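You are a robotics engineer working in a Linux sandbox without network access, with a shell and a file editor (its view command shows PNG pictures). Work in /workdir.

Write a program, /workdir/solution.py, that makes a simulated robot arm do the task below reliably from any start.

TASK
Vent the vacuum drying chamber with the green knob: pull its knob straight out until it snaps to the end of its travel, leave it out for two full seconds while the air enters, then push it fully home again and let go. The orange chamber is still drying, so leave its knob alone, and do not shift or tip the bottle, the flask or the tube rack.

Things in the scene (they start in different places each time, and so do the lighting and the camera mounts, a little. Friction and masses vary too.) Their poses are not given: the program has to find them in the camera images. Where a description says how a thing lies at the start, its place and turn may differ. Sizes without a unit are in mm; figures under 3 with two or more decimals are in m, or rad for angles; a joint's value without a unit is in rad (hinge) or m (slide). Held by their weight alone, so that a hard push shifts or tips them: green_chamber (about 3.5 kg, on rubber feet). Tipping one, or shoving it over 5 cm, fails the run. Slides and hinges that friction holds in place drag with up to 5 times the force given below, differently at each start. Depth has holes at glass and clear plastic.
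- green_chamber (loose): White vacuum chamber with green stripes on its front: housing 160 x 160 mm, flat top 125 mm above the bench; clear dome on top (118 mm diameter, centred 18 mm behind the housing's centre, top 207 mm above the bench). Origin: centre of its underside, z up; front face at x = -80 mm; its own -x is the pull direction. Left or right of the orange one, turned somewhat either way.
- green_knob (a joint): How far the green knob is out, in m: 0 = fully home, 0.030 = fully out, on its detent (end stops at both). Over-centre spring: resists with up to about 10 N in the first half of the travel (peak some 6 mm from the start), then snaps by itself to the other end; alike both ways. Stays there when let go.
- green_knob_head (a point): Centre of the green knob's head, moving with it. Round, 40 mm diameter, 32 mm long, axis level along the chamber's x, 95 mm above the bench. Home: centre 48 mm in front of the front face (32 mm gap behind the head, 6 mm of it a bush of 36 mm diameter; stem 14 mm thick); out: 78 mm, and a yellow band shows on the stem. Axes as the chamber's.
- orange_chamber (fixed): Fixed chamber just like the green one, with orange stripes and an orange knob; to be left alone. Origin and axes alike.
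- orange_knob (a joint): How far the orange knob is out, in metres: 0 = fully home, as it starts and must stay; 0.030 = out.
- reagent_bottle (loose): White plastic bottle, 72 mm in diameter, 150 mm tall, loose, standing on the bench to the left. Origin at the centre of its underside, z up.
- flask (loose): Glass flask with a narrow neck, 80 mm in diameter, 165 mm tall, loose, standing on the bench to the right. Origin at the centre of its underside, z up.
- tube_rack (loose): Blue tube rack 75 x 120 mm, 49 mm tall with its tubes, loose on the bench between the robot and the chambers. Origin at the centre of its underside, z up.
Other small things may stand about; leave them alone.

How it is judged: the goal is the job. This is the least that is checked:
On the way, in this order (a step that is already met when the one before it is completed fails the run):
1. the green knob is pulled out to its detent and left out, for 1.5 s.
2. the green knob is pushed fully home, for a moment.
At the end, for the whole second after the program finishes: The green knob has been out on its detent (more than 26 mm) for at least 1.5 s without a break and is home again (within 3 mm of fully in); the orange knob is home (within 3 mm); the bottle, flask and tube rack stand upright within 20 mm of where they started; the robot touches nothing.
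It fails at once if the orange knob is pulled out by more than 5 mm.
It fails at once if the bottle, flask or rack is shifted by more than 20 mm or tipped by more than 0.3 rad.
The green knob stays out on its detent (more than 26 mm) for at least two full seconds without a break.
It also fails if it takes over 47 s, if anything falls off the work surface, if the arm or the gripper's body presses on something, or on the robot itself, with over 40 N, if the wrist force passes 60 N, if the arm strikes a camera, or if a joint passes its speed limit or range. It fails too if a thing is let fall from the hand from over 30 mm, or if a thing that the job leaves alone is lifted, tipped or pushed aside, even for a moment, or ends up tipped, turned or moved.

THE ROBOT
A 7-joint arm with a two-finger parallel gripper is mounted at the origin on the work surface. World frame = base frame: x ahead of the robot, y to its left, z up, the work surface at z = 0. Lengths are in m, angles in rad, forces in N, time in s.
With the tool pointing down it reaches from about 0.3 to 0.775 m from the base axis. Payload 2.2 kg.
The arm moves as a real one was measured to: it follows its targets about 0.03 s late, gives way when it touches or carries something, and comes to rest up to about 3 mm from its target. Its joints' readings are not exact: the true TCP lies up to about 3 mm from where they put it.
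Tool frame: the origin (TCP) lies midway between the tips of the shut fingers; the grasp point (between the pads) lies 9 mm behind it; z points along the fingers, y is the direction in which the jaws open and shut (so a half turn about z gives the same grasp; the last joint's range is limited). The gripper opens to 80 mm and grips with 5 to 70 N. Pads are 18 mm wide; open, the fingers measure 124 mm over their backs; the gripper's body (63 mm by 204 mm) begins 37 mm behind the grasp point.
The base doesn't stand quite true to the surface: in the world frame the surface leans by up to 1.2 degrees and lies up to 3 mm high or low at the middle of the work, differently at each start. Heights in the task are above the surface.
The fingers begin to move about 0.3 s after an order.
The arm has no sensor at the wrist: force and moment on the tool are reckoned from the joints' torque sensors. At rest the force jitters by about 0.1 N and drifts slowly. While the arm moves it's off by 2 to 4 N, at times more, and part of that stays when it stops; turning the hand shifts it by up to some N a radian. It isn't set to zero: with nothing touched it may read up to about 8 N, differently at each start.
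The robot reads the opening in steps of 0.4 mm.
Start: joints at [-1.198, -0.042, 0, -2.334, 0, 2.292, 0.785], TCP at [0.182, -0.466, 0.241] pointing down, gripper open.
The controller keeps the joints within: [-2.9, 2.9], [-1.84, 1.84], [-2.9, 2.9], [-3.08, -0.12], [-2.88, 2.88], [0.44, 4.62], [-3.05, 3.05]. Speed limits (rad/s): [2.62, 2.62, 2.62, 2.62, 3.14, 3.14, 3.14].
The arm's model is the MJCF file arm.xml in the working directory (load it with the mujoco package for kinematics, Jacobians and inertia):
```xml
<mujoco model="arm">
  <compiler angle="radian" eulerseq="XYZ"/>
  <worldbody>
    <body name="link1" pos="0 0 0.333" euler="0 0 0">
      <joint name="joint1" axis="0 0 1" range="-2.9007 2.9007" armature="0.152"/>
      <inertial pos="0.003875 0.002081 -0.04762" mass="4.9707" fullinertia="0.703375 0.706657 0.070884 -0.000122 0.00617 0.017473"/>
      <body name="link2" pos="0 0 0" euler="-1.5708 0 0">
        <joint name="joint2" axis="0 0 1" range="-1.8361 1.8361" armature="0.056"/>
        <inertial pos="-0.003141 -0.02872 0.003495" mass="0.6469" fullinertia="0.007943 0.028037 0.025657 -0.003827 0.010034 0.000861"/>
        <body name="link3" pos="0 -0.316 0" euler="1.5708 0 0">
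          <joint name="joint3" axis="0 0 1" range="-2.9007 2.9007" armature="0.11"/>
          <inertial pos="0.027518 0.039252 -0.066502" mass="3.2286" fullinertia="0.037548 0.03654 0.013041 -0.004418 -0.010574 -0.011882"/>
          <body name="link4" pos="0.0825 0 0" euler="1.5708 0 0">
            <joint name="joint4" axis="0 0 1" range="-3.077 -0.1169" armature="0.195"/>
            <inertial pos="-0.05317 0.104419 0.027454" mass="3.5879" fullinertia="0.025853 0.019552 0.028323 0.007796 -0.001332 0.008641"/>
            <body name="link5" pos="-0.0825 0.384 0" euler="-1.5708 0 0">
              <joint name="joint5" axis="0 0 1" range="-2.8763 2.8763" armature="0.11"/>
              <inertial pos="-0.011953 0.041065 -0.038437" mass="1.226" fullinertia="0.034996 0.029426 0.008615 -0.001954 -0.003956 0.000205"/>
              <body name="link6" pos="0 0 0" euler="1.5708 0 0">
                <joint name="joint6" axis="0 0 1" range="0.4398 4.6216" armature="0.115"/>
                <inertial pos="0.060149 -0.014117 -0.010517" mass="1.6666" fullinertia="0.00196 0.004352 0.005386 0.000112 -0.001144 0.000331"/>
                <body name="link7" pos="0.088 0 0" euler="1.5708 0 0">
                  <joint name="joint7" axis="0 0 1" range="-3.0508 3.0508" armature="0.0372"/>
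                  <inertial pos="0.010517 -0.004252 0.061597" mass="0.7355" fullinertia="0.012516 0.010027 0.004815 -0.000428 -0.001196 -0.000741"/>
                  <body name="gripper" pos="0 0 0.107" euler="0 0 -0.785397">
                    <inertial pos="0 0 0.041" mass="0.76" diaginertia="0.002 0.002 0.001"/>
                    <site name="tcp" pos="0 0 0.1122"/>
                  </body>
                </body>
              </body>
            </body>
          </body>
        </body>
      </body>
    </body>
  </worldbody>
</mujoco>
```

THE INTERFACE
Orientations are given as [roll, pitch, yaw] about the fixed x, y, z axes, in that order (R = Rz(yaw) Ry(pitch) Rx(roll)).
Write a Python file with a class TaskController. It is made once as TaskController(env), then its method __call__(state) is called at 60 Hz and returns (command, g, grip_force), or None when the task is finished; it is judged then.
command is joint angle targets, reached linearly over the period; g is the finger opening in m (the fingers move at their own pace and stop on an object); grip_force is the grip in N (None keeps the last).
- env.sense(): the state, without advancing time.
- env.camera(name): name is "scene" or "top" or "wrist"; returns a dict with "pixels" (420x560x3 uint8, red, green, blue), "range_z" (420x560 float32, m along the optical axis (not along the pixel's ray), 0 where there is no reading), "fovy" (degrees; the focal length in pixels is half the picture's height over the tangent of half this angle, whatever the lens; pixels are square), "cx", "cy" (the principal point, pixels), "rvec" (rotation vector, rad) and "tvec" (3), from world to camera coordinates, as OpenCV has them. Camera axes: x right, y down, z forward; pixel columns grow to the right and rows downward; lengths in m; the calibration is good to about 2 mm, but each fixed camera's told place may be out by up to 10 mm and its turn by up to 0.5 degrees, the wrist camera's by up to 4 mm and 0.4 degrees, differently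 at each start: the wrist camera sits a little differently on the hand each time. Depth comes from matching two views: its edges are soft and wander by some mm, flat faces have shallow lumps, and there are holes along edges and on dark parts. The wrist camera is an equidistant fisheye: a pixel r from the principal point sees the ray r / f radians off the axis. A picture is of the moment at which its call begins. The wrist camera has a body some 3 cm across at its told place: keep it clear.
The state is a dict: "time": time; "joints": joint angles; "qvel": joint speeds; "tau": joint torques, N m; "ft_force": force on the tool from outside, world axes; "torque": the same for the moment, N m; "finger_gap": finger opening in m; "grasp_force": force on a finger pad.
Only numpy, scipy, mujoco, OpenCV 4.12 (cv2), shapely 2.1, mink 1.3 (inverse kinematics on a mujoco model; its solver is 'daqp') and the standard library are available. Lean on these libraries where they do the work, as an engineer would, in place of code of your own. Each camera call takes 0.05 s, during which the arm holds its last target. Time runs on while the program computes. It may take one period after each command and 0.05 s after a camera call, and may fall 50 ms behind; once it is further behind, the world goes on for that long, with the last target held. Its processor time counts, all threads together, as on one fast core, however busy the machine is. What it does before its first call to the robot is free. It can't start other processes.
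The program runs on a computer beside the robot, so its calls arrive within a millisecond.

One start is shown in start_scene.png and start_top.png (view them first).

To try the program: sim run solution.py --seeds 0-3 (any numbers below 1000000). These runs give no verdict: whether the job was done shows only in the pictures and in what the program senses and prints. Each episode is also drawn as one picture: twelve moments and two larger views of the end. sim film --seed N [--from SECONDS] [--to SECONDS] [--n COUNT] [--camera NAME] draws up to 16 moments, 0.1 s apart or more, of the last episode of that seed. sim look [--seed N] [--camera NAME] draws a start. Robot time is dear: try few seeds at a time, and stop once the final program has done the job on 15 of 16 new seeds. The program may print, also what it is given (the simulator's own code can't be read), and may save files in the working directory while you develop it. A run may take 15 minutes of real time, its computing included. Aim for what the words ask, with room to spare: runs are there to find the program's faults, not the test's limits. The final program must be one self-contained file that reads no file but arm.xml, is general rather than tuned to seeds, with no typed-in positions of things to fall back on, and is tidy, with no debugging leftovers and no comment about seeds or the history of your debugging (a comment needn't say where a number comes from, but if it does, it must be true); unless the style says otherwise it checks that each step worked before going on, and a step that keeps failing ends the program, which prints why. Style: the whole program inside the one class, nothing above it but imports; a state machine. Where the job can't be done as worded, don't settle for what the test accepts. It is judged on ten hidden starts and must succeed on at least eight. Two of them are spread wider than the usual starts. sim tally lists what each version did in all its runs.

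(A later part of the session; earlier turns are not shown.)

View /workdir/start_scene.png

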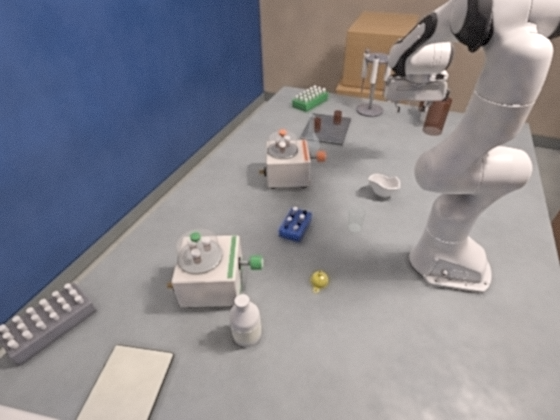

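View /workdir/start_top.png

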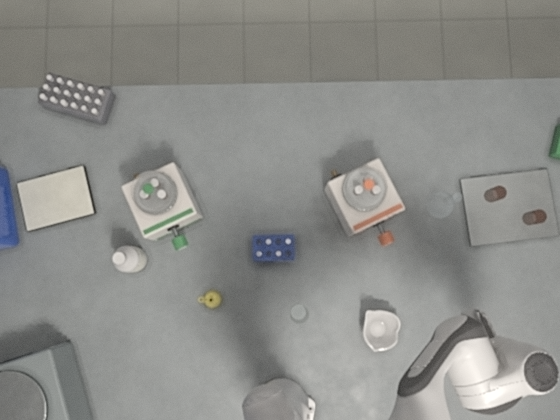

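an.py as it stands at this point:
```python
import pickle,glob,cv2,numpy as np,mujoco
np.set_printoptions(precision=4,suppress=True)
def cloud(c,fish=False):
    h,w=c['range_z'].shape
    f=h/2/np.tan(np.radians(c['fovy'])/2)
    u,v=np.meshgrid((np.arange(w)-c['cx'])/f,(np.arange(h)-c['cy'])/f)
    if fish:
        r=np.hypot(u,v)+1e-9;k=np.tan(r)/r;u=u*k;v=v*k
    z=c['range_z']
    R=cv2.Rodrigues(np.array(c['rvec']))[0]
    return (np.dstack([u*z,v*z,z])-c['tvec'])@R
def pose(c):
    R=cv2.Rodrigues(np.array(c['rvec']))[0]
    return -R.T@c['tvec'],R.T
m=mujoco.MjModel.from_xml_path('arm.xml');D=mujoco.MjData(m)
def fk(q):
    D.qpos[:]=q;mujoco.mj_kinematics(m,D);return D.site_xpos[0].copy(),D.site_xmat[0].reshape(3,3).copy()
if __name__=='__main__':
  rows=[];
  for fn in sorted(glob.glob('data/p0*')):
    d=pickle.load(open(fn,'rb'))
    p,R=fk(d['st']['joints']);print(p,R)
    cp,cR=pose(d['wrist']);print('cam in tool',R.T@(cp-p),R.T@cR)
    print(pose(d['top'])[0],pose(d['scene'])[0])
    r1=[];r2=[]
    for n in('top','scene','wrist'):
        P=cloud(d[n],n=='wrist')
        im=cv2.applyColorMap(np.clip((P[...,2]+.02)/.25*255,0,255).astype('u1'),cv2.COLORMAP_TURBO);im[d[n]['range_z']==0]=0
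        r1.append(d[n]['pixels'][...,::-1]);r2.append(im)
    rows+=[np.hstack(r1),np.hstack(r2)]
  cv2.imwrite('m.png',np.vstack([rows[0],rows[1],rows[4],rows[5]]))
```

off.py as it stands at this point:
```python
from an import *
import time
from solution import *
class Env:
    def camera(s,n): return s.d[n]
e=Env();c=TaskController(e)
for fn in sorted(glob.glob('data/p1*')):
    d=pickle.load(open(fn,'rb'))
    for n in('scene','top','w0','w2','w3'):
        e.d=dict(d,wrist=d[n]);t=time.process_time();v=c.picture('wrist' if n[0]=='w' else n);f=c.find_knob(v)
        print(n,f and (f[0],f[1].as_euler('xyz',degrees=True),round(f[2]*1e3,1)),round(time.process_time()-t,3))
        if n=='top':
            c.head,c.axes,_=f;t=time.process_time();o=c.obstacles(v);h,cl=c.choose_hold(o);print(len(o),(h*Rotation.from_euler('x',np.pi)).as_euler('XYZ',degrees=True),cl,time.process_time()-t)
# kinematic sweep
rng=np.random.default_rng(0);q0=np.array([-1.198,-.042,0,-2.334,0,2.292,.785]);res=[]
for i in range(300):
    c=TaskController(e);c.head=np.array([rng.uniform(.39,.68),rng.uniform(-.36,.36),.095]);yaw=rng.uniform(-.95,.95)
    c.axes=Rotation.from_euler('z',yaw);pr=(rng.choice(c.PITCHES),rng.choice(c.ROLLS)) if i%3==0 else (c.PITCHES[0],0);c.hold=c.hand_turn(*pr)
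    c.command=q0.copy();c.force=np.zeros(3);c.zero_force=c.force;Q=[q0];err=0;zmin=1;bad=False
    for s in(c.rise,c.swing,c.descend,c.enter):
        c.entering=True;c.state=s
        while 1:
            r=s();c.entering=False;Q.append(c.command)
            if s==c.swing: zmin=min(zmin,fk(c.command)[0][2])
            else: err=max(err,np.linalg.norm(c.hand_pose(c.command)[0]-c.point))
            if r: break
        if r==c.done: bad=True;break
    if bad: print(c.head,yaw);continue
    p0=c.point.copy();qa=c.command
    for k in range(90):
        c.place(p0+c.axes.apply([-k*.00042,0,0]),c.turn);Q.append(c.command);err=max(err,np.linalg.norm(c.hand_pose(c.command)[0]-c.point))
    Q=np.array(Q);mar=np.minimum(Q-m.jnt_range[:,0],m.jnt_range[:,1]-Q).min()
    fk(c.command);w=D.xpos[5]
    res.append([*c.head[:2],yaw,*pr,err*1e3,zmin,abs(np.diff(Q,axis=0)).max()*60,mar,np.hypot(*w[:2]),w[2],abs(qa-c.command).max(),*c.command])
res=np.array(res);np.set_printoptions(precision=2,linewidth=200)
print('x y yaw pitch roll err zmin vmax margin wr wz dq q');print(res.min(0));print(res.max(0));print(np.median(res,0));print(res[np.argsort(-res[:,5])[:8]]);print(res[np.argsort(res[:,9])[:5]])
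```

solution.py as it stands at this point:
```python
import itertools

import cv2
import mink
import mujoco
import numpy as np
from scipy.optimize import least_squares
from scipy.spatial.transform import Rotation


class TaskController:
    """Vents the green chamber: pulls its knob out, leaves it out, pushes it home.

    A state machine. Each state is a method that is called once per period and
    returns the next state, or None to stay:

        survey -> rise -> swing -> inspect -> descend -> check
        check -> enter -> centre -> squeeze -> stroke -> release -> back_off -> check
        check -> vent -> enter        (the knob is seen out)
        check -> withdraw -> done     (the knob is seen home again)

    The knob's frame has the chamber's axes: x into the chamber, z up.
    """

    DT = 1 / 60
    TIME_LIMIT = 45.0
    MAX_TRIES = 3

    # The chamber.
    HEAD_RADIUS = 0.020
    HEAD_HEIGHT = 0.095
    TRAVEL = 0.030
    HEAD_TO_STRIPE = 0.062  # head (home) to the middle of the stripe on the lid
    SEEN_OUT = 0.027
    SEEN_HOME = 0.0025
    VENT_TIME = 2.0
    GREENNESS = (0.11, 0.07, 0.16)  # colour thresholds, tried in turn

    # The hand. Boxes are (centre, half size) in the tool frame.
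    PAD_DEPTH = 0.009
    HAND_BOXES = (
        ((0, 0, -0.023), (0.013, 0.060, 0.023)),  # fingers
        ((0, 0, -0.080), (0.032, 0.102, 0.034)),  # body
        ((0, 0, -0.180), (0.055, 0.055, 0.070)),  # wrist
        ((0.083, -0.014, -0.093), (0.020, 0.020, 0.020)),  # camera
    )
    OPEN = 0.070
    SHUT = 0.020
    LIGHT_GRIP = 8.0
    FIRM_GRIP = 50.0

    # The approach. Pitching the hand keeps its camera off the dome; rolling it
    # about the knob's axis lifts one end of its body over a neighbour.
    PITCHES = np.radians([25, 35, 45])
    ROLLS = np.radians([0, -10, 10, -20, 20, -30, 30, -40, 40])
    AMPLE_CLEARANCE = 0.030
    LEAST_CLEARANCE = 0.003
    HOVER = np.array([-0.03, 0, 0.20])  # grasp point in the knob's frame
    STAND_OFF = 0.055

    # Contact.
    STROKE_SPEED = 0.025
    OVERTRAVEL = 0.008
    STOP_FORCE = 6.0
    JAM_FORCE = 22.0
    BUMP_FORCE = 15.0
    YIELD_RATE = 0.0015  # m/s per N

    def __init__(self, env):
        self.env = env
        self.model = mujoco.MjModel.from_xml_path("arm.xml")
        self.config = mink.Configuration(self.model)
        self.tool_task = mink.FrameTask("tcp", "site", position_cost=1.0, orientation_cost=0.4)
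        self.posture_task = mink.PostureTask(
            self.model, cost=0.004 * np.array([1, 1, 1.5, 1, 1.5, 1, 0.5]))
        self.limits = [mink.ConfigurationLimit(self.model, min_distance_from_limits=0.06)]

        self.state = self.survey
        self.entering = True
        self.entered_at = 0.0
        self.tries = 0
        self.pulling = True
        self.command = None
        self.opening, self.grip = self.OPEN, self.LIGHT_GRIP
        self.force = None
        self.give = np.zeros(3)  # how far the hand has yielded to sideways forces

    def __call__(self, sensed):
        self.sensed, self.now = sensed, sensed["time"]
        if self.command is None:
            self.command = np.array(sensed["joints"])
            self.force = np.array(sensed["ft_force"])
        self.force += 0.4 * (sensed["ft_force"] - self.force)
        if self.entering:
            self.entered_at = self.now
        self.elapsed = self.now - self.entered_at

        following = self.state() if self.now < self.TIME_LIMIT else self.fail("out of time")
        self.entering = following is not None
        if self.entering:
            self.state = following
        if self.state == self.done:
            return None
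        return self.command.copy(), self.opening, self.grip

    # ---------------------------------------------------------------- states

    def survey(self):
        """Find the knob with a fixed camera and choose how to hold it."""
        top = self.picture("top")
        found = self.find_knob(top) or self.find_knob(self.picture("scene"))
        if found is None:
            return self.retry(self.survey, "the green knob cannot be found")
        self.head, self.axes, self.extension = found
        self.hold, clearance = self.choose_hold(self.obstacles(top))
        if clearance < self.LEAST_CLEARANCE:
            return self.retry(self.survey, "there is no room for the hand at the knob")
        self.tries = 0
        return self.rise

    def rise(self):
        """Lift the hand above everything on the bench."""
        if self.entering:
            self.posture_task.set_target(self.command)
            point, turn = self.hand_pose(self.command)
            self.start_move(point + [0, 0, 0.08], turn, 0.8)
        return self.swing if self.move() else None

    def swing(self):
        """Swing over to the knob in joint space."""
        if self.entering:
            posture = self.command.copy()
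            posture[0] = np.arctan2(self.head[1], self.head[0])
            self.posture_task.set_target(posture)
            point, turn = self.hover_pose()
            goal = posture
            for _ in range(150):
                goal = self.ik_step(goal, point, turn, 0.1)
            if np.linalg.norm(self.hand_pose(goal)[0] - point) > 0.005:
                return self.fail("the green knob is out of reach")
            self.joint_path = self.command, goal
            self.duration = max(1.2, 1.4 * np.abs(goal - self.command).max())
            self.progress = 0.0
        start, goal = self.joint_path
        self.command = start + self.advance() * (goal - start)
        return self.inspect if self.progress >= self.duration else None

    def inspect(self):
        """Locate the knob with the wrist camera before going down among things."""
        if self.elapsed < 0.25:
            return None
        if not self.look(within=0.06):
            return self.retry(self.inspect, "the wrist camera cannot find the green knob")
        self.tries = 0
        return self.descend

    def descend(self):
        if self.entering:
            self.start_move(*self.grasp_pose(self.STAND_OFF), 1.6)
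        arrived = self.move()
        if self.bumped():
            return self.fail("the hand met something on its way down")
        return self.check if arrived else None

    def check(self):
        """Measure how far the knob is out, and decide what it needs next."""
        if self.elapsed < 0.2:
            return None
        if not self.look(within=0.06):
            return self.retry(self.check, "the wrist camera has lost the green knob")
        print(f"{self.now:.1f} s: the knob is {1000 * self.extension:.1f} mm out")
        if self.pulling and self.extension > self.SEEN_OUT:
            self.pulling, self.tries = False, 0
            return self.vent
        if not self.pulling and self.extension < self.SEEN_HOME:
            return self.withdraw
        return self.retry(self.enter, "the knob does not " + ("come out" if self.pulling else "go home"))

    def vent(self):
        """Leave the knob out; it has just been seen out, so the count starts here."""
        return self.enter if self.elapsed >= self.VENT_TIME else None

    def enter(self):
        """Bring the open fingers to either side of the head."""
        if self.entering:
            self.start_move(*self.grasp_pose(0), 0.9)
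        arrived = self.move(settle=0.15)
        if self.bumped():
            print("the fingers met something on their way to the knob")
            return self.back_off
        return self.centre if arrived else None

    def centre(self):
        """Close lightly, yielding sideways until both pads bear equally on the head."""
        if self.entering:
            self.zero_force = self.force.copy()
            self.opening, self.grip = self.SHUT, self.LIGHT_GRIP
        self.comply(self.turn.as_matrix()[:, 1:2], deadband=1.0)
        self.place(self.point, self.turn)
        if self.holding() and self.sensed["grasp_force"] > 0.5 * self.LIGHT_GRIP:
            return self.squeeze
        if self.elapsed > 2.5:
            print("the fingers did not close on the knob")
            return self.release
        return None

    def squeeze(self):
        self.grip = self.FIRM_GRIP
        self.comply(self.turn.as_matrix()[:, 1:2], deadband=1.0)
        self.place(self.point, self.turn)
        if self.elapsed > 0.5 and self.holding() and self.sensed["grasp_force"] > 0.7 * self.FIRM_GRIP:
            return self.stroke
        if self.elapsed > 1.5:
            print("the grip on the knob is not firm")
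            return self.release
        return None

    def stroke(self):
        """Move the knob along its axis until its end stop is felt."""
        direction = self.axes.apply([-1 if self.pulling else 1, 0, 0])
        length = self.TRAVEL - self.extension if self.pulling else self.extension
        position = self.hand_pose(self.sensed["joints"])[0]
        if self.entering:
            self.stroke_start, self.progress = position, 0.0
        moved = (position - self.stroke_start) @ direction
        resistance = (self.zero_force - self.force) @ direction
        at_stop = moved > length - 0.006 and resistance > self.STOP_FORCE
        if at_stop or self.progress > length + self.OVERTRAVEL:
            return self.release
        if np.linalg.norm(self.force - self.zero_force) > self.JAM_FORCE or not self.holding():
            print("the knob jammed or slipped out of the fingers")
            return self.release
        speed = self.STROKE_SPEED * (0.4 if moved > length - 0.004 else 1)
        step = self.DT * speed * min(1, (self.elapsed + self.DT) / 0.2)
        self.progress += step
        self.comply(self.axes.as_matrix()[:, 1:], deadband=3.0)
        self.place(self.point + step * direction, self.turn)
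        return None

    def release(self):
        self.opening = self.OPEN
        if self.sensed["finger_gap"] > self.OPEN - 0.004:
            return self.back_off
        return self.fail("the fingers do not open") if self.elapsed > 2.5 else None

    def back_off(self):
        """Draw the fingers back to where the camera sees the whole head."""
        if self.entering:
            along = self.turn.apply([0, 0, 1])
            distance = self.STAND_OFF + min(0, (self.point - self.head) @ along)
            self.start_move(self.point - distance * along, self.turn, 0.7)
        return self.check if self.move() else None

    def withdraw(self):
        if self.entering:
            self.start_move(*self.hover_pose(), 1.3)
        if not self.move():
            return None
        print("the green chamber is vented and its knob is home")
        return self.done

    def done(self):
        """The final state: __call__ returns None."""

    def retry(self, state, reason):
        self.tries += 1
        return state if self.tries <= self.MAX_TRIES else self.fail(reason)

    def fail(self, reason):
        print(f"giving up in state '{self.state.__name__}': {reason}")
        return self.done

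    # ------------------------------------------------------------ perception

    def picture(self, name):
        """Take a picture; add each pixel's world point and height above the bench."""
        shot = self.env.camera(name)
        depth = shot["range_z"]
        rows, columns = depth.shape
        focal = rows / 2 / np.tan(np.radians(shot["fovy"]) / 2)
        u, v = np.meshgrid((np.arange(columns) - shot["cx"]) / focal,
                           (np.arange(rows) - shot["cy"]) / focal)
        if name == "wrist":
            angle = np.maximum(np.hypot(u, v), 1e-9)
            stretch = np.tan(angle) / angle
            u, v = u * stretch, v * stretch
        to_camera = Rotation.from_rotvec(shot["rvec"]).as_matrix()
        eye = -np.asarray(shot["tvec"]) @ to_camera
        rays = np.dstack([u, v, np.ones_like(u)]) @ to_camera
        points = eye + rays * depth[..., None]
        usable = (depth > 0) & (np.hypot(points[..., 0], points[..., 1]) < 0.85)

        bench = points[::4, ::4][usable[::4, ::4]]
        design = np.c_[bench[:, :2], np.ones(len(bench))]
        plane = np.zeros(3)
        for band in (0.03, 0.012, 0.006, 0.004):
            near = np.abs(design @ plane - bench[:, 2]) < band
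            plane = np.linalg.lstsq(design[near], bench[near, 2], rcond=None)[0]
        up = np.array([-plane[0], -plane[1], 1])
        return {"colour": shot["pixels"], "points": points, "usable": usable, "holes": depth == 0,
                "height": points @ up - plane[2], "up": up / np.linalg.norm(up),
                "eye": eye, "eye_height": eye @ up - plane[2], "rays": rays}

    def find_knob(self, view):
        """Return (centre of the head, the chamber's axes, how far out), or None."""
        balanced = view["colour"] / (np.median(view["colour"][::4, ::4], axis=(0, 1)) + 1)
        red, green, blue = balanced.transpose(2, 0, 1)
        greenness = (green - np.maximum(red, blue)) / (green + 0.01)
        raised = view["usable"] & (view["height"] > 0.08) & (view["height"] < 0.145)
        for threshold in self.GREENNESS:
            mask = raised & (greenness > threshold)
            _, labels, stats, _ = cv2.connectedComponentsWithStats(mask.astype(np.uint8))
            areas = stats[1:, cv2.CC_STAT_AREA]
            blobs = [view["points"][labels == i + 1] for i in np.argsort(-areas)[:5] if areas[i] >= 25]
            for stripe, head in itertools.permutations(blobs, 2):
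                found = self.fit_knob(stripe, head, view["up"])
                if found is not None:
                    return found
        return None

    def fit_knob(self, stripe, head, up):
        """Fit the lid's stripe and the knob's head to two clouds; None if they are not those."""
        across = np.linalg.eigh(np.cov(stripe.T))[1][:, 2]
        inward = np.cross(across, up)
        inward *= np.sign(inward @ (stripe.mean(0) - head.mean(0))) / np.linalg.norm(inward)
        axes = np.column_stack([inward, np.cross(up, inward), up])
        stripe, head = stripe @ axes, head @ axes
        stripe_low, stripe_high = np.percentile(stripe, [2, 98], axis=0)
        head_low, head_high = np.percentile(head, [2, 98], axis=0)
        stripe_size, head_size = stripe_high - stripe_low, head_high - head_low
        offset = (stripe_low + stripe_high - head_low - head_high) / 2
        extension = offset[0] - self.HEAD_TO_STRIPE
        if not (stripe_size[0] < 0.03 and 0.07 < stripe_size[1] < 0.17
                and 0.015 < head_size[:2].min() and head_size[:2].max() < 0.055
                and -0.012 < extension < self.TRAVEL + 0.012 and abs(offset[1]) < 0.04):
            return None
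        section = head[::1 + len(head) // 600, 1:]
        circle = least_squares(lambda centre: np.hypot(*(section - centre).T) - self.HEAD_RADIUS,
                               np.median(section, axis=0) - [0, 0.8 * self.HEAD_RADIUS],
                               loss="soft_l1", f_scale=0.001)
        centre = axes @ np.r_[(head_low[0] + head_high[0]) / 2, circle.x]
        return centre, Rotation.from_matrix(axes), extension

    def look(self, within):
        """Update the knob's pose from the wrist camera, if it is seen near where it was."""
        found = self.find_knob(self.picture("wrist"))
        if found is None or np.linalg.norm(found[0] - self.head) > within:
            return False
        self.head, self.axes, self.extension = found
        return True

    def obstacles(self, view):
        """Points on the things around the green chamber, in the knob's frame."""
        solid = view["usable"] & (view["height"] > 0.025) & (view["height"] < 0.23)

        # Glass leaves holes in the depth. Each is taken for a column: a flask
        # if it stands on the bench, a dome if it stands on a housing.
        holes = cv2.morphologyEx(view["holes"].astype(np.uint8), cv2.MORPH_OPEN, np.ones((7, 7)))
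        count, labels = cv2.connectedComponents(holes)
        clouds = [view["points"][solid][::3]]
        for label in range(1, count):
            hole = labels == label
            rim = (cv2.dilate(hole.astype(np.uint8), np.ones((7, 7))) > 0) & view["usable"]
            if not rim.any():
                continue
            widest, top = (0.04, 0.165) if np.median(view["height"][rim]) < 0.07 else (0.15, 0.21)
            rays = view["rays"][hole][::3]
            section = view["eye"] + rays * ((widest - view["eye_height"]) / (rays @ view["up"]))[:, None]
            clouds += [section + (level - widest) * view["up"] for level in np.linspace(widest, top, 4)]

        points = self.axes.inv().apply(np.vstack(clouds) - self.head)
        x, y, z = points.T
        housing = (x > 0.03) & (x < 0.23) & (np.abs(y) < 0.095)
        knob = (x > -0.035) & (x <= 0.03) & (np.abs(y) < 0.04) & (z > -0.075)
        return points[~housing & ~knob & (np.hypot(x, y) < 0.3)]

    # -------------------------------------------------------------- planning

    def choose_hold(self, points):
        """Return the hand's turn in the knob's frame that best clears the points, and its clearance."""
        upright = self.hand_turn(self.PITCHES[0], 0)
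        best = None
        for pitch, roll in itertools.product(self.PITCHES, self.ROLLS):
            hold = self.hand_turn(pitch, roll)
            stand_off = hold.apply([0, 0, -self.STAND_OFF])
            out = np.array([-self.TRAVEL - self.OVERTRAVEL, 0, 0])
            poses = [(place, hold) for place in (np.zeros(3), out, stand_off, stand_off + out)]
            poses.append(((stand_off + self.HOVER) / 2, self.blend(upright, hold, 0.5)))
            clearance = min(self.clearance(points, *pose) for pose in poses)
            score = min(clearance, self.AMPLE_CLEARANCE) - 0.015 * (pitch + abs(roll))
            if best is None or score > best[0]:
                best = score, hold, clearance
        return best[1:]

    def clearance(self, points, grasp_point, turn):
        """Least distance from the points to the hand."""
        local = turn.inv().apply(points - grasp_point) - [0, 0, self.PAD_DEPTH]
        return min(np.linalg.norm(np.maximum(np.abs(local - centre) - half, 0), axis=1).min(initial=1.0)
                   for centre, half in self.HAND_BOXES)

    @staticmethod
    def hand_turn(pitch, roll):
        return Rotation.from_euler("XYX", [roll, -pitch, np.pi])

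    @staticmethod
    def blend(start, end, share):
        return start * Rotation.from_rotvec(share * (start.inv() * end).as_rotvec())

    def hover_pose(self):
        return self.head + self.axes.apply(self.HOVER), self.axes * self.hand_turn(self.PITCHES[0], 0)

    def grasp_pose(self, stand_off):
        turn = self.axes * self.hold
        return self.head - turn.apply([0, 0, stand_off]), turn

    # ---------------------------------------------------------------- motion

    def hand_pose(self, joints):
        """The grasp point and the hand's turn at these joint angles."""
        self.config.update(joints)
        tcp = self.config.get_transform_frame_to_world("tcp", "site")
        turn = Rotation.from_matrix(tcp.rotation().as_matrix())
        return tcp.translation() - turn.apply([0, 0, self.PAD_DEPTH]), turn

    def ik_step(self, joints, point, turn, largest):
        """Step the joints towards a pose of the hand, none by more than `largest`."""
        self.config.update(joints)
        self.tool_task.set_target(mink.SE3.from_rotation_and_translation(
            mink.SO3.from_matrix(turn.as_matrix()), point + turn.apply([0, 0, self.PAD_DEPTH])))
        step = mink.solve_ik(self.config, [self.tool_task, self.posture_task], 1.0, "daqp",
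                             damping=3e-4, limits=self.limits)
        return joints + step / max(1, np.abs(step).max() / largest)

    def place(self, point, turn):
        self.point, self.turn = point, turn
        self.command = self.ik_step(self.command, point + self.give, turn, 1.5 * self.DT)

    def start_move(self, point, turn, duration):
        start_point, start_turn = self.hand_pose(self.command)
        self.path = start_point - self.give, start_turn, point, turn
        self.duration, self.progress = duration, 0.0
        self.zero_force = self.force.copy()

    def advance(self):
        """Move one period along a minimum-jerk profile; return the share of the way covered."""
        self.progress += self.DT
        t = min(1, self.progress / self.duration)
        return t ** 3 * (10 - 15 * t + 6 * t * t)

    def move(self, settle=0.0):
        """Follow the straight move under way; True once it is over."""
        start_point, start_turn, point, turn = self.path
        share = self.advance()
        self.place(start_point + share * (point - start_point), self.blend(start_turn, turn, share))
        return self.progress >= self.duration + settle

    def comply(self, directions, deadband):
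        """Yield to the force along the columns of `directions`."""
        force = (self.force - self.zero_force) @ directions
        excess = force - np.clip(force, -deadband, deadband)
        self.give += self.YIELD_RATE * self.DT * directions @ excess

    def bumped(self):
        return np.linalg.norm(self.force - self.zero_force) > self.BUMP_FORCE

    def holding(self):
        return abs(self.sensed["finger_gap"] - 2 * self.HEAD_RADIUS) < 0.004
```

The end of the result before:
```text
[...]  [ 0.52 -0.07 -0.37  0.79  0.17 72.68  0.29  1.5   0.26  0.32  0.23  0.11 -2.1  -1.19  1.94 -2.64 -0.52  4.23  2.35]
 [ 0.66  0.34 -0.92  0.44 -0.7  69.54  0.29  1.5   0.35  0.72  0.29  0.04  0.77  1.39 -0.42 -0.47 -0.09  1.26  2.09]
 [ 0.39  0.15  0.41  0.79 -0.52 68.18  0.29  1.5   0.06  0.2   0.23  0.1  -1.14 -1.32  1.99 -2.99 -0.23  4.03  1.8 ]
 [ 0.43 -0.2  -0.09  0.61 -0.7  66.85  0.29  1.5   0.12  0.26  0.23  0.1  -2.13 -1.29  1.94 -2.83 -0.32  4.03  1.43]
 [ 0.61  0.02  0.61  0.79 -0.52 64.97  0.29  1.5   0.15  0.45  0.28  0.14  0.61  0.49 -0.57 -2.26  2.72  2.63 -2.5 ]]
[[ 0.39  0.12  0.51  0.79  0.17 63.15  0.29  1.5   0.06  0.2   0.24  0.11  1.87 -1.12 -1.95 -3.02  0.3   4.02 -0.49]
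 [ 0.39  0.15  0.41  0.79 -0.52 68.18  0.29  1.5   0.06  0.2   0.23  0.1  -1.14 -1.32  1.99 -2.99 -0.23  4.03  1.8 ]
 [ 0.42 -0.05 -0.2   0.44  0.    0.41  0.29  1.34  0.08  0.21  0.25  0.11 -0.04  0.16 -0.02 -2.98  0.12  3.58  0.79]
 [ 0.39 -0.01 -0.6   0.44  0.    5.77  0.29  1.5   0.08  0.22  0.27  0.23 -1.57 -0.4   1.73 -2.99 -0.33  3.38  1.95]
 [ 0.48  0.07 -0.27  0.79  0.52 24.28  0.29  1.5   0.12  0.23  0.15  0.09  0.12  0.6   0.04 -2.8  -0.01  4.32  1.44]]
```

```bash
cd /workdir; python - <<'E'
s=open('solution.py').read()
def rep(a,b):
    global s
    assert s.count(a)==1,a
    s=s.replace(a,b)
rep('''        self.posture_task = mink.PostureTask(
            self.model, cost=0.004 * np.array([1, 1, 1.5, 1, 1.5, 1, 0.5]))
''','')
rep('''[self.tool_task, self.posture_task], 1.0, "daqp",
                             damping=3e-4, limits=self.limits)''','''[self.tool_task], 1.0, "daqp", damping=2e-4, limits=self.limits)''')
rep('''        self.hold, clearance = self.choose_hold(self.obstacles(top))
        if clearance < self.LEAST_CLEARANCE:
            return self.retry(self.survey, "there is no room for the hand at the knob")
        self.tries = 0
        return self.rise
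''','''        for self.hold in self.clear_holds(self.obstacles(top)):
            for elbow in self.ELBOW_SWINGS:
                self.hover_joints = self.rehearse(elbow)
                if self.hover_joints is not None:
                    self.tries = 0
                    return self.rise
        return self.retry(self.survey, "the hand has no clear way to the green knob")
''')
rep('''            self.posture_task.set_target(self.command)
''','')
a=s.index("            posture = self.command.copy()");b=s.index("        return self.inspect if self.progress")
s=s[:a]+'''            self.swing_start = self.command
            self.duration = max(1.2, 1.4 * np.abs(self.hover_joints - self.command).max())
            self.progress = 0.0
        self.command = self.swing_start + self.advance() * (self.hover_joints - self.swing_start)
'''+s[b:]
a=s.index("    def choose_hold");b=s.index("    def clearance(")
s=s[:a]+'''    def clear_holds(self, points):
        """The hand's turns, in the knob's frame, that clear the points; the best first."""
        upright = self.hand_turn(self.BEST_PITCH, 0)
        out = np.array([-self.TRAVEL - self.OVERTRAVEL, 0, 0])
        scored = []
        for pitch, roll in itertools.product(self.PITCHES, self.ROLLS):
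            hold = self.hand_turn(pitch, roll)
            stand_off = hold.apply([0, 0, -self.STAND_OFF])
            poses = [(place, hold) for place in (np.zeros(3), out, stand_off, stand_off + out)]
            poses.append(((stand_off + self.HOVER) / 2, self.blend(upright, hold, 0.5)))
            clearance = min(self.clearance(points, *pose) for pose in poses)
            if clearance > self.LEAST_CLEARANCE:
                awkwardness = abs(pitch - self.BEST_PITCH) + 0.8 * abs(roll)
                scored.append((0.02 * awkwardness - min(clearance, self.AMPLE_CLEARANCE), hold))
        return [hold for _, hold in sorted(scored, key=lambda entry: entry[0])]

    def rehearse(self, elbow):
        """Run the approach and the pull on the model; return the joints at the hover, or None."""
        joints = self.command.copy()
        joints[0], joints[2] = np.arctan2(self.head[1], self.head[0]) - elbow, elbow
        hover, grasp = self.hover_pose(), self.grasp_pose(0)
        for _ in range(30):
            joints = self.ik_step(joints, *hover, 0.15)
        hover_joints = joints
        pulled = grasp[0] - self.axes.apply([self.TRAVEL + 2 * self.OVERTRAVEL, 0, 0]), grasp[1]
        route = [hover, self.grasp_pose(self.STAND_OFF), grasp, pulled]
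        for (start, end), steps in zip(itertools.pairwise(route), (20, 8, 8)):
            for share in np.arange(1, steps + 1) / steps:
                point = start[0] + share * (end[0] - start[0])
                joints = self.ik_step(joints, point, self.blend(start[1], end[1], share), 0.06)
                if np.linalg.norm(self.hand_pose(joints)[0] - point) > 0.0015:
                    return None
            if (self.hand_pose(joints)[1].inv() * end[1]).magnitude() > 0.005:
                return None
        return hover_joints

'''+s[b:]
rep("self.hand_turn(self.PITCHES[0], 0)","self.hand_turn(self.BEST_PITCH, 0)")
rep("    PITCHES = np.radians([25, 35, 45])\n","    BEST_PITCH = np.radians(25)\n    PITCHES = np.radians([17, 25, 35, 45])\n")
rep("    AMPLE_CLEARANCE =","    ELBOW_SWINGS = (0.0, -0.8, 0.8)\n    AMPLE_CLEARANCE =")
rep("self.start_move(*self.grasp_pose(self.STAND_OFF), 1.6)","self.start_move(*self.grasp_pose(self.STAND_OFF), 1.8)")
open('solution.py','w').write(s)
s=open('off.py').read()
rep("h,cl=c.choose_hold(o);","hs=c.clear_holds(o);h=hs[0];cl=len(hs);")
rep("c.command=q0.copy();","c.command=q0.copy();t=time.process_time()\n    for el in c.ELBOW_SWINGS:\n        c.hover_joints=c.rehearse(el)\n        if c.hover_joints is not None: break\n    else:\n        print('none',c.head,round(yaw,2),np.degrees(pr),round(time.process_time()-t,3));continue\n    ")
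open('off.py','w').write(s)
E
python off.py | tail -n +18
```

```text
w3 (array([0.5565, 0.1794, 0.0973]), array([  0.9511,   0.0104, -18.0706]), np.float64(-0.7)) 0.044
none [ 0.3982 -0.2705  0.095 ] 0.32 [ 35. -30.] 0.033
none [ 0.5896 -0.08    0.095 ] -0.69 [35. 30.] 0.034
none [0.5724 0.3076 0.095 ] -0.11 [25. 40.] 0.033
none [0.659  0.3369 0.095 ] -0.92 [ 17. -40.] 0.026
none [ 0.4898 -0.0502  0.095 ] 0.89 [ 17. -30.] 0.04
none [0.56   0.0389 0.095 ] 0.59 [ 17. -30.] 0.037
none [0.5503 0.0676 0.095 ] 0.66 [ 45. -10.] 0.026
none [ 0.4827 -0.225   0.095 ] 0.33 [ 35. -10.] 0.035
none [ 0.4414 -0.0806  0.095 ] -0.83 [35. 30.] 0.036
none [ 0.5962 -0.0285  0.095 ] 0.01 [ 35. -40.] 0.019
none [0.4431 0.3334 0.095 ] 0.57 [35. 20.] 0.033
none [ 0.5007 -0.1256  0.095 ] 0.94 [ 25. -40.] 0.029
none [ 0.4396 -0.078   0.095 ] 0.48 [ 45. -20.] 0.03
none [0.3935 0.1534 0.095 ] 0.41 [ 45. -30.] 0.024
none [ 0.5211 -0.0758  0.095 ] -0.51 [35. 30.] 0.024
none [ 0.4151 -0.0534  0.095 ] -0.2 [17.  0.] 0.038
none [0.6679 0.1559 0.095 ] 0.91 [ 35. -30.] 0.027
none [0.51   0.0822 0.095 ] 0.37 [ 25. -30.] 0.021
none [0.4096 0.1968 0.095 ] 0.61 [17.  0.] 0.036
none [0.4947 0.0554 0.095 ] 0.05 [ 45. -20.] 0.019
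none [ 0.4887 -0.1417  0.095 ] 0.09 [ 45. -30.] 0.023
none [ 0.5199 -0.0672  0.095 ] -0.37 [35. 10.] 0.027
none [ 0.5333 -0.0198  0.095 ] 0.61 [ 35. -10.] 0.019
none [ 0.3927 -0.1492  0.095 ] -0.19 [17.  0.] 0.041
none [ 0.4345 -0.1975  0.095 ] -0.09 [ 25. -40.] 0.024
none [0.4479 0.0443 0.095 ] 0.18 [17.  0.] 0.043
none [0.4285 0.0121 0.095 ] -0.2 [17.  0.] 0.055
none [0.4617 0.1963 0.095 ] 0.49 [ 45. -40.] 0.02
none [0.4757 0.0688 0.095 ] -0.27 [35. 30.] 0.023
none [0.6389 0.0871 0.095 ] -0.58 [45. 30.] 0.017
none [0.529  0.0353 0.095 ] -0.39 [25. 20.] 0.048
none [0.3911 0.1195 0.095 ] 0.51 [45. 10.] 0.029
none [0.5968 0.1507 0.095 ] 0.35 [ 45. -40.] 0.016
none [ 0.4885 -0.3598  0.095 ] -0.03 [ 25. -30.] 0.022
none [0.4704 0.1484 0.095 ] 0.09 [ 45. -20.] 0.03
none [0.6052 0.0225 0.095 ] 0.61 [ 45. -30.] 0.026
none [0.4114 0.132  0.095 ] 0.57 [17.  0.] 0.053
x y yaw pitch roll err zmin vmax margin wr wz dq q
[ 0.39 -0.36 -0.95  0.3  -0.7   0.01  0.26  1.03  0.1   0.24  0.18  0.04 -1.45  0.04 -0.95 -2.91 -1.77  1.6  -1.73]
[ 0.68  0.36  0.94  0.79  0.7   0.12  0.29  1.34  0.74  0.65  0.31  0.33  1.04  1.04  1.   -1.34  1.63  3.85  2.95]
[ 0.56 -0.    0.11  0.3   0.    0.01  0.29  1.34  0.71  0.45  0.29  0.11 -0.03  0.41  0.01 -2.27  0.15  2.83  0.48]
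[[ 0.56 -0.13  0.18  0.61 -0.35  0.12  0.29  1.34  0.48  0.34  0.21  0.12 -0.69  0.54  0.53 -2.55  0.39  3.79 -0.23]
 [ 0.42  0.15  0.55  0.3   0.    0.1   0.29  1.34  0.22  0.26  0.27  0.33 -0.36  0.15  0.72 -2.86  0.3   3.27  0.27]
 [ 0.44 -0.08 -0.4   0.3   0.    0.09  0.29  1.34  0.24  0.27  0.27  0.29  0.48  0.16 -0.67 -2.84 -0.26  3.26  1.28]
 [ 0.39 -0.1  -0.8   0.44 -0.52  0.08  0.29  1.3   0.19  0.33  0.31  0.08 -0.8   0.16  0.8  -2.67 -1.2   2.29  2.51]
 [ 0.58 -0.11  0.11  0.61  0.    0.07  0.29  1.1   0.61  0.39  0.25  0.16 -1.09  0.67  0.95 -2.45  0.65  3.54 -0.43]
 [ 0.63  0.06 -0.04  0.79  0.17  0.07  0.29  1.34  0.62  0.38  0.18  0.12  0.24  0.61 -0.18 -2.4  -0.15  3.81  1.2 ]
 [ 0.47  0.03 -0.11  0.3   0.    0.06  0.29  1.34  0.29  0.31  0.28  0.22  0.23  0.18 -0.32 -2.71 -0.91  3.2   1.74]
 [ 0.4   0.22  0.77  0.3   0.    0.06  0.29  1.34  0.28  0.29  0.27  0.27 -0.16  0.18  0.66 -2.79  0.31  3.23  0.18]]
[[ 0.47  0.05  0.28  0.61 -0.17  0.05  0.29  1.34  0.16  0.24  0.21  0.1   0.16  0.35 -0.04 -2.87  0.06  3.85  0.52]
 [ 0.45  0.02  0.04  0.44  0.    0.02  0.29  1.34  0.16  0.24  0.25  0.11  0.07  0.19 -0.04 -2.91 -0.03  3.53  0.8 ]
 [ 0.43 -0.1  -0.23  0.3   0.    0.02  0.29  1.34  0.19  0.26  0.27  0.11 -0.19  0.11 -0.04 -2.88 -0.03  3.29  0.82]
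 [ 0.42  0.15  0.55  0.3   0.    0.1   0.29  1.34  0.22  0.26  0.27  0.33 -0.36  0.15  0.72 -2.86  0.3   3.27  0.27]
 [ 0.44 -0.08 -0.4   0.3   0.    0.09  0.29  1.34  0.24  0.27  0.27  0.29  0.48  0.16 -0.67 -2.84 -0.26  3.26  1.28]]
```

```bash
cd /workdir; cat > sweep.py <<'E'
from an import *
import time
from solution import *
rng=np.random.default_rng(1);q0=np.array([-1.198,-.042,0,-2.334,0,2.292,.785]);res=[]
th=np.linspace(0,6.28,30)
for i in range(400):
    c=TaskController(None);c.head=np.array([rng.uniform(.37,.68),rng.uniform(-.36,.36),.095]);yaw=rng.uniform(-.95,.95)
    c.axes=Rotation.from_euler('z',yaw)
    pts=np.zeros((0,3))
    if i%2:
        b=np.array([rng.uniform(-.1,.02),rng.choice([-1,1])*rng.uniform(.11,.16)])
        pts=np.vstack([np.c_[b[0]+.04*np.cos(th),b[1]+.04*np.sin(th),0*th+z-.095] for z in(.05,.08,.11,.14,.165)])
    c.command=q0.copy();t=time.process_time();c.hover_joints=None
    for k,c.hold in enumerate(c.clear_holds(pts)):
        for el in c.ELBOW_SWINGS:
            c.hover_joints=c.rehearse(el)
            if c.hover_joints is not None: break
        if c.hover_joints is not None: break
    t=time.process_time()-t
    if c.hover_joints is None: print('none',c.head,round(yaw,2),i%2 and b,len(c.clear_holds(pts)),round(t,2));continue
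    e=(c.hold*Rotation.from_euler('x',np.pi)).as_euler('XYZ',degrees=True);pr=(-e[1],e[0])
    c.force=np.zeros(3);c.zero_force=c.force;Q=[q0];err=0;zmin=1
    for s in(c.rise,c.swing,c.descend,c.enter):
        c.entering=True;c.state=s
        while 1:
            r=s();c.entering=False;Q.append(c.command)
            if s==c.swing: zmin=min(zmin,fk(c.command)[0][2])
            else: err=max(err,np.linalg.norm(c.hand_pose(c.command)[0]-c.point))
            if r: break
    p0=c.point.copy();qa=c.command
    for j in range(90):
        c.place(p0+c.axes.apply([-j*.00042,0,0]),c.turn);Q.append(c.command);err=max(err,np.linalg.norm(c.hand_pose(c.command)[0]-c.point))
    qb=c.command;fk(c.command);w=D.xpos[5].copy()
    c.entering=True
    while 1:
        r=c.back_off();c.entering=False;Q.append(c.command);err=max(err,np.linalg.norm(c.hand_pose(c.command)[0]-c.point))
        if r:break
    Q=np.array(Q);mar=np.minimum(Q-m.jnt_range[:,0],m.jnt_range[:,1]-Q).min()
    res.append([*c.head[:2],yaw,*pr,err*1e3,zmin,abs(np.diff(Q,axis=0)).max()*60,mar,np.hypot(*w[:2]),w[2],abs(qa-qb).max(),k,t,i%2,*c.command])
res=np.array(res);np.set_printoptions(precision=2,linewidth=200)
print('x y yaw pitch roll err zmin vmax margin wr wz dq rank t obst q');print(res.min(0));print(res.max(0));print(np.median(res,0));print(res[np.argsort(-res[:,5])[:5]]);r=res[res[:,14]==0];print(r[np.argsort(-r[:,12])[:15]])
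E
python sweep.py
```

```text
none [ 0.5329 -0.2527  0.095 ] 0.88 [-0.0518 -0.1248] 8 0.28
none [ 0.3873 -0.0824  0.095 ] 0.11 [-0.0256 -0.13  ] 11 0.29
none [0.4896 0.082  0.095 ] -0.47 [-0.0879  0.1338] 10 0.27
none [ 0.4959 -0.1441  0.095 ] 0.6 [-0.044  -0.1243] 8 0.21
none [ 0.4669 -0.0999  0.095 ] 0.1 [ 0.0111 -0.1101] 8 0.25
none [ 0.4669 -0.1762  0.095 ] 0.47 [-0.0569 -0.1144] 4 0.11
none [ 0.4804 -0.2058  0.095 ] -0.62 [-0.0915  0.1137] 4 0.1
none [0.4155 0.3409 0.095 ] -0.45 [0.0071 0.1112] 8 0.24
none [0.3717 0.0083 0.095 ] 0.43 [-0.009  -0.1453] 20 0.36
none [ 0.4589 -0.0196  0.095 ] 0.14 [-0.0564 -0.1157] 4 0.1
none [0.3973 0.041  0.095 ] -0.35 [0.0009 0.1181] 8 0.21
none [ 0.4694 -0.0273  0.095 ] -0.28 [-0.01    0.1109] 6 0.18
none [ 0.3977 -0.0775  0.095 ] 0.15 [-0.0899 -0.133 ] 10 0.28
none [ 0.4977 -0.0177  0.095 ] 0.54 [ 0.0158 -0.1168] 9 0.23
none [ 0.4031 -0.1761  0.095 ] -0.86 [-0.0284  0.1386] 14 0.37
none [0.3745 0.0732 0.095 ] -0.52 [-0.0994  0.1237] 9 0.22
none [ 0.4241 -0.0237  0.095 ] -0.85 [-0.0763  0.1328] 11 0.33
none [ 0.4666 -0.0907  0.095 ] 0.36 [-0.028  -0.1318] 11 0.34
none [ 0.3778 -0.1993  0.095 ] 0.25 [-0.0842 -0.131 ] 10 0.24
x y yaw pitch roll err zmin vmax margin wr wz dq rank t obst q
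[  0.37  -0.36  -0.95  17.   -40.     0.01   0.26   1.03   0.06   0.22   0.18   0.04   0.     0.03   0.    -1.69  -0.98  -2.01  -3.02  -1.58   1.56  -1.65]
[ 0.68  0.36  0.95 45.   40.   12.51  0.29  1.5   0.74  0.67  0.32  0.39 16.    0.56  1.    1.7   0.99  1.87 -1.12  1.64  3.88  2.95]
[ 0.54  0.01 -0.07 25.    0.    0.02  0.29  1.34  0.59  0.43  0.28  0.12  0.    0.04  0.    0.09  0.35 -0.04 -2.38 -0.18  2.87  1.08]
[[ 0.42 -0.04 -0.12 25.    0.   12.51  0.29  1.34  0.06  0.22  0.25  0.11  0.    0.04  0.   -0.18 -0.02  0.12 -3.02  0.08  3.42  0.76]
 [ 0.41 -0.2  -0.21 17.    0.   12.23  0.29  1.5   0.24  0.28  0.27  0.29  1.    0.08  0.   -1.69 -0.01  1.34 -2.8   0.82  3.07 -0.17]
 [ 0.44 -0.07 -0.43 17.    0.    9.65  0.29  1.5   0.24  0.28  0.28  0.34  1.    0.08  0.    0.92 -0.13 -1.21 -2.8  -1.07  2.96  1.94]
 [ 0.39  0.2   0.52 17.    0.    8.34  0.29  1.5   0.17  0.26  0.27  0.21  1.    0.07  0.    0.07 -0.1   0.56 -2.91  0.65  3.11  0.26]
 [ 0.4   0.09  0.22 17.    0.    7.94  0.29  1.5   0.06  0.23  0.27  0.11  1.    0.06  0.    0.13 -0.17  0.22 -3.02  0.38  3.15  0.53]]
[[  0.39   0.01   0.23  17.    10.     0.08   0.29   1.31   0.12   0.28   0.31   0.12   6.     0.22   0.    -0.27  -0.23   0.33  -2.95   1.14   2.82  -0.44]
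 [  0.39   0.06   0.24  17.    10.     0.11   0.29   1.34   0.11   0.28   0.31   0.15   6.     0.24   0.    -0.1   -0.22   0.36  -2.95   1.22   2.89  -0.33]
 [  0.43   0.03  -0.09  17.   -10.     0.06   0.29   1.34   0.23   0.31   0.3    0.18   5.     0.22   0.     0.47  -0.12  -0.46  -2.83  -1.1    2.87   1.91]
 [  0.4    0.17   0.29  17.   -10.     0.06   0.29   1.34   0.24   0.31   0.3    0.19   5.     0.22   0.     0.83  -0.1   -0.49  -2.82  -1.11   2.88   1.87]
 [  0.38  -0.18  -0.54  17.   -10.     0.08   0.29   1.34   0.21   0.31   0.3    0.19   5.     0.19   0.    -0.06  -0.13  -0.47  -2.85  -1.15   2.9    1.86]
 [  0.4   -0.17  -0.37  17.   -10.     0.11   0.29   1.34   0.22   0.32   0.3    0.27   5.     0.24   0.     0.01  -0.11  -0.56  -2.84  -1.2    2.96   1.73]
 [  0.39  -0.24  -0.42  25.    10.     0.07   0.29   1.04   0.28   0.35   0.31   0.13   3.     0.19   0.    -0.81  -0.01   0.35  -2.72   1.64   2.97  -0.81]
 [  0.41  -0.01  -0.27  25.   -10.     0.06   0.29   1.34   0.16   0.31   0.31   0.1    2.     0.12   0.     0.13  -0.13  -0.21  -2.86  -1.58   2.88   2.46]
 [  0.42   0.14   0.62  25.   -10.     0.07   0.29   1.34   0.08   0.24   0.24   0.11   2.     0.1    0.     0.18   0.01   0.16  -3.     0.11   3.48   0.35]
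 [  0.46   0.03  -0.13  25.   -10.     0.06   0.29   1.34   0.31   0.35   0.31   0.13   2.     0.13   0.     0.37  -0.    -0.37  -2.72  -1.54   2.93   2.37]
 [  0.41  -0.2   -0.21  17.     0.    12.23   0.29   1.5    0.24   0.28   0.27   0.29   1.     0.08   0.    -1.69  -0.01   1.34  -2.8    0.82   3.07  -0.17]
 [  0.46  -0.02   0.24  17.     0.     5.42   0.29   1.5    0.27   0.29   0.28   0.27   1.     0.08   0.    -1.09  -0.05   1.14  -2.78   0.87   3.01  -0.25]
 [  0.42   0.23   0.52  17.     0.     0.02   0.29   1.34   0.26   0.3    0.27   0.12   1.     0.07   0.     0.47  -0.     0.04  -2.81   0.07   3.11   0.7 ]
 [  0.37  -0.1   -0.84  17.     0.     0.1    0.29   1.34   0.12   0.28   0.3    0.15   1.     0.09   0.     0.06  -0.23  -0.36  -2.96  -1.04   2.87   2.31]
 [  0.4    0.09   0.22  17.     0.     7.94   0.29   1.5    0.06   0.23   0.27   0.11   1.     0.06   0.     0.13  -0.17   0.22  -3.02   0.38   3.15   0.53]]
```

```bash
cd /workdir; python - <<'E'
s=open('solution.py').read()
def rep(a,b):
    global s
    assert s.count(a)==1,a
    s=s.replace(a,b)
a=s.index("    def clear_holds");b=s.index("    def clearance(")
s=s[:a]+'''    def clear_holds(self, points):
        """The hand's turns, in the knob's frame, that clear the points; the best first."""
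        scored = []
        for pitch, roll in itertools.product(self.PITCHES, self.ROLLS):
            hold = Rotation.from_euler("XYX", [roll, -pitch, np.pi])
            clearance = min(self.clearance(points, place, hold) for place in self.route(hold))
            if clearance > self.LEAST_CLEARANCE:
                awkwardness = abs(pitch - self.BEST_PITCH) + 0.8 * abs(roll)
                scored.append((0.02 * awkwardness - min(clearance, self.AMPLE_CLEARANCE), hold))
        return [hold for _, hold in sorted(scored, key=lambda entry: entry[0])]

    def route(self, hold):
        """The grasp point's stations in the knob's frame, from the hover to backing off after the pull."""
        above = self.stand_off(hold)
        out = np.array([-self.TRAVEL - self.OVERTRAVEL, 0, 0])
        return [above + self.HOVER, above + self.HOVER / 2, above, np.zeros(3), out, out + above]

    def stand_off(self, hold):
        """The way off the head, square to its axis and to the jaws, in the knob's frame."""
        return self.STAND_OFF * np.cross(hold.apply([0, 1, 0]), [1, 0, 0])

    def rehearse(self, elbow):
        """Run the route on the model; return the joints at the hover, or None if the arm cannot follow."""
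        joints = self.command.copy()
        joints[0], joints[2] = np.arctan2(self.head[1], self.head[0]) - elbow, elbow
        stations = self.head + self.axes.apply(self.route(self.hold))
        turn = self.axes * self.hold
        for _ in range(40):
            joints = self.ik_step(joints, stations[0], turn, 0.15)
        hover_joints = joints
        for start, end in itertools.pairwise(stations):
            for point in np.linspace(start, end, 9)[1:]:
                joints = self.ik_step(joints, point, turn, 0.08)
                reached_point, reached_turn = self.hand_pose(joints)
                if np.linalg.norm(reached_point - point) > 0.001 or (reached_turn.inv() * turn).magnitude() > 0.005:
                    return None
        return hover_joints

'''+s[b:]
a=s.index("    @staticmethod\n    def hand_turn");b=s.index("    # ---------------------------------------------------------------- motion")
s=s[:a]+s[b:]
rep("self.place(start_point + share * (point - start_point), self.blend(start_turn, turn, share))",
"""self.place(start_point + share * (point - start_point),
                   start_turn * Rotation.from_rotvec(share * (start_turn.inv() * turn).as_rotvec()))""")
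rep("self.start_move(*self.grasp_pose(self.STAND_OFF), 1.8)","self.move_to_knob(self.stand_off(self.hold), 1.8)")
rep("self.start_move(*self.grasp_pose(0), 0.9)","self.move_to_knob(np.zeros(3), 0.9)")
rep("self.start_move(*self.hover_pose(), 1.3)","self.move_to_knob(self.stand_off(self.hold) + self.HOVER / 2, 1.1)")
rep('''            along = self.turn.apply([0, 0, 1])
            distance = self.STAND_OFF + min(0, (self.point - self.head) @ along)
            self.start_move(self.point - distance * along, self.turn, 0.7)
''','''            along = self.axes.inv().apply(self.point - self.head) * [1, 0, 0]
            self.move_to_knob(along + self.stand_off(self.hold), 0.8)
''')
rep("    def advance(self):",'''    def move_to_knob(self, offset, duration):
        """Start a move to a place given in the knob's frame, with the hand turned to hold it."""
        self.start_move(self.head + self.axes.apply(offset), self.axes * self.hold, duration)

    def advance(self):''')
rep('''    HOVER = np.array([-0.03, 0, 0.20])  # grasp point in the knob's frame
    STAND_OFF = 0.055
''','''    STAND_OFF = 0.055
    HOVER = np.array([0, 0, 0.17])  # from the stand-off
''')
open('solution.py','w').write(s)
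s=open('sweep.py').read()
rep("zmin=min(zmin,fk(c.command)[0][2])","p,R=fk(c.command);zmin=min(zmin,*[p[2]+R[2]@cc-abs(R[2])@hh for cc,hh in c.HAND_BOXES])")
open('sweep.py','w').write(s)
E
python -c "
from solution import *
c=TaskController(None);print(c.stand_off(Rotation.from_euler('XYX',[.3,-.4,np.pi])))"; python sweep.py
```

```text
[ 0.         -0.01625361  0.05254351]
x y yaw pitch roll err zmin vmax margin wr wz dq rank t obst q
[  0.37  -0.36  -0.95  17.   -40.     0.01   0.25   0.78   0.06   0.22   0.16   0.04   0.     0.03   0.    -1.74  -1.32  -2.25  -3.01  -2.38   1.49  -2.41]
[ 0.68  0.36  0.95 35.   40.    0.32  0.31  1.44  0.74  0.66  0.31  0.46  9.    0.38  1.    1.59  1.06  2.11 -0.99  2.51  4.15  2.96]
[ 0.53 -0.   -0.07 25.    0.    0.02  0.3   1.34  0.65  0.43  0.29  0.11  0.    0.05  0.5   0.02  0.3  -0.02 -2.34 -0.23  2.74  1.16]
[[ 0.37  0.07 -0.52 17.   40.    0.32  0.26  1.34  0.06  0.22  0.2   0.1   0.    0.07  1.    0.98 -1.32 -1.98 -3.01 -2.26  2.58  2.48]
 [ 0.44 -0.02 -0.95 25.    0.    0.28  0.31  1.34  0.06  0.34  0.31  0.07  0.    0.04  0.   -0.37 -0.07  0.4  -2.73 -0.98  2.74  2.67]
 [ 0.55  0.   -0.88 25.   30.    0.28  0.27  1.34  0.43  0.36  0.22  0.07  0.    0.07  1.   -0.59  0.37  0.79 -2.65  0.66  3.72  1.15]
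 [ 0.39  0.23 -0.64 25.    0.    0.23  0.3   1.34  0.06  0.36  0.31  0.46  0.    0.04  0.    0.87  0.02 -0.17 -2.6  -0.83  2.56  2.84]
 [ 0.42  0.18 -0.79 25.    0.    0.17  0.3   1.34  0.06  0.37  0.31  0.44  0.    0.04  0.    0.7   0.03 -0.14 -2.58 -0.82  2.55  2.84]]
[[  0.4   -0.17  -0.37  17.    10.     0.08   0.3    1.03   0.27   0.31   0.3    0.27   6.     0.29   0.    -1.07  -0.15   0.73  -2.81   1.09   2.86  -0.18]
 [  0.39   0.06   0.24  17.    10.     0.11   0.3    1.25   0.15   0.28   0.31   0.16   6.     0.34   0.    -0.3   -0.26   0.55  -2.92   1.16   2.82  -0.27]
 [  0.42  -0.04  -0.12  17.   -10.     0.11   0.3    1.34   0.23   0.31   0.3    0.26   5.     0.28   0.     0.48  -0.18  -0.68  -2.84  -1.13   2.86   1.74]
 [  0.4    0.09   0.22  17.   -10.     0.12   0.3    1.34   0.2    0.3    0.3    0.22   5.     0.31   0.     0.75  -0.21  -0.63  -2.88  -1.16   2.86   1.76]
 [  0.39   0.2    0.52  17.   -10.     0.11   0.3    1.34   0.28   0.32   0.3    0.33   5.     0.25   0.     1.23  -0.15  -0.86  -2.8   -1.13   2.89   1.67]
 [  0.42   0.14   0.62  25.    10.     0.07   0.3    1.34   0.32   0.33   0.31   0.1    3.     0.15   0.    -0.14  -0.09   0.48  -2.75   1.33   2.82  -0.71]
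 [  0.41  -0.2   -0.21  25.    10.     0.07   0.3    1.34   0.35   0.34   0.31   0.12   3.     0.21   0.    -0.96  -0.06   0.52  -2.72   1.34   2.86  -0.67]
 [  0.39   0.01   0.23  25.    10.     0.09   0.3    1.3    0.16   0.29   0.31   0.1    3.     0.22   0.    -0.26  -0.24   0.34  -2.92   1.48   2.84  -0.73]
 [  0.44  -0.07  -0.43  25.   -10.     0.07   0.3    1.34   0.33   0.34   0.31   0.11   2.     0.15   0.     0.31  -0.08  -0.49  -2.74  -1.34   2.84   2.26]
 [  0.38  -0.18  -0.54  25.   -10.     0.12   0.3    1.39   0.25   0.33   0.31   0.1    2.     0.14   0.    -0.14  -0.13  -0.42  -2.8   -1.55   2.94   2.22]
 [  0.44  -0.08  -0.48  25.   -10.     0.06   0.3    1.34   0.34   0.34   0.31   0.11   2.     0.17   0.     0.31  -0.07  -0.5   -2.73  -1.31   2.82   2.27]
 [  0.43   0.03  -0.09  25.   -10.     0.1    0.3    1.34   0.28   0.33   0.31   0.1    2.     0.13   0.     0.42  -0.12  -0.44  -2.8   -1.48   2.9    2.24]
 [  0.41  -0.01  -0.27  25.   -10.     0.08   0.3    1.34   0.23   0.31   0.31   0.1    2.     0.12   0.     0.32  -0.18  -0.39  -2.85  -1.43   2.84   2.29]
 [  0.4    0.17   0.29  25.   -10.     0.11   0.3    1.34   0.29   0.34   0.31   0.11   2.     0.13   0.     0.77  -0.1   -0.45  -2.78  -1.5    2.93   2.22]
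 [  0.49   0.15   0.48  17.     0.     0.03   0.31   1.34   0.42   0.34   0.27   0.12   1.     0.09   0.     0.22   0.06   0.1   -2.65   0.3    3.     0.33]]
```

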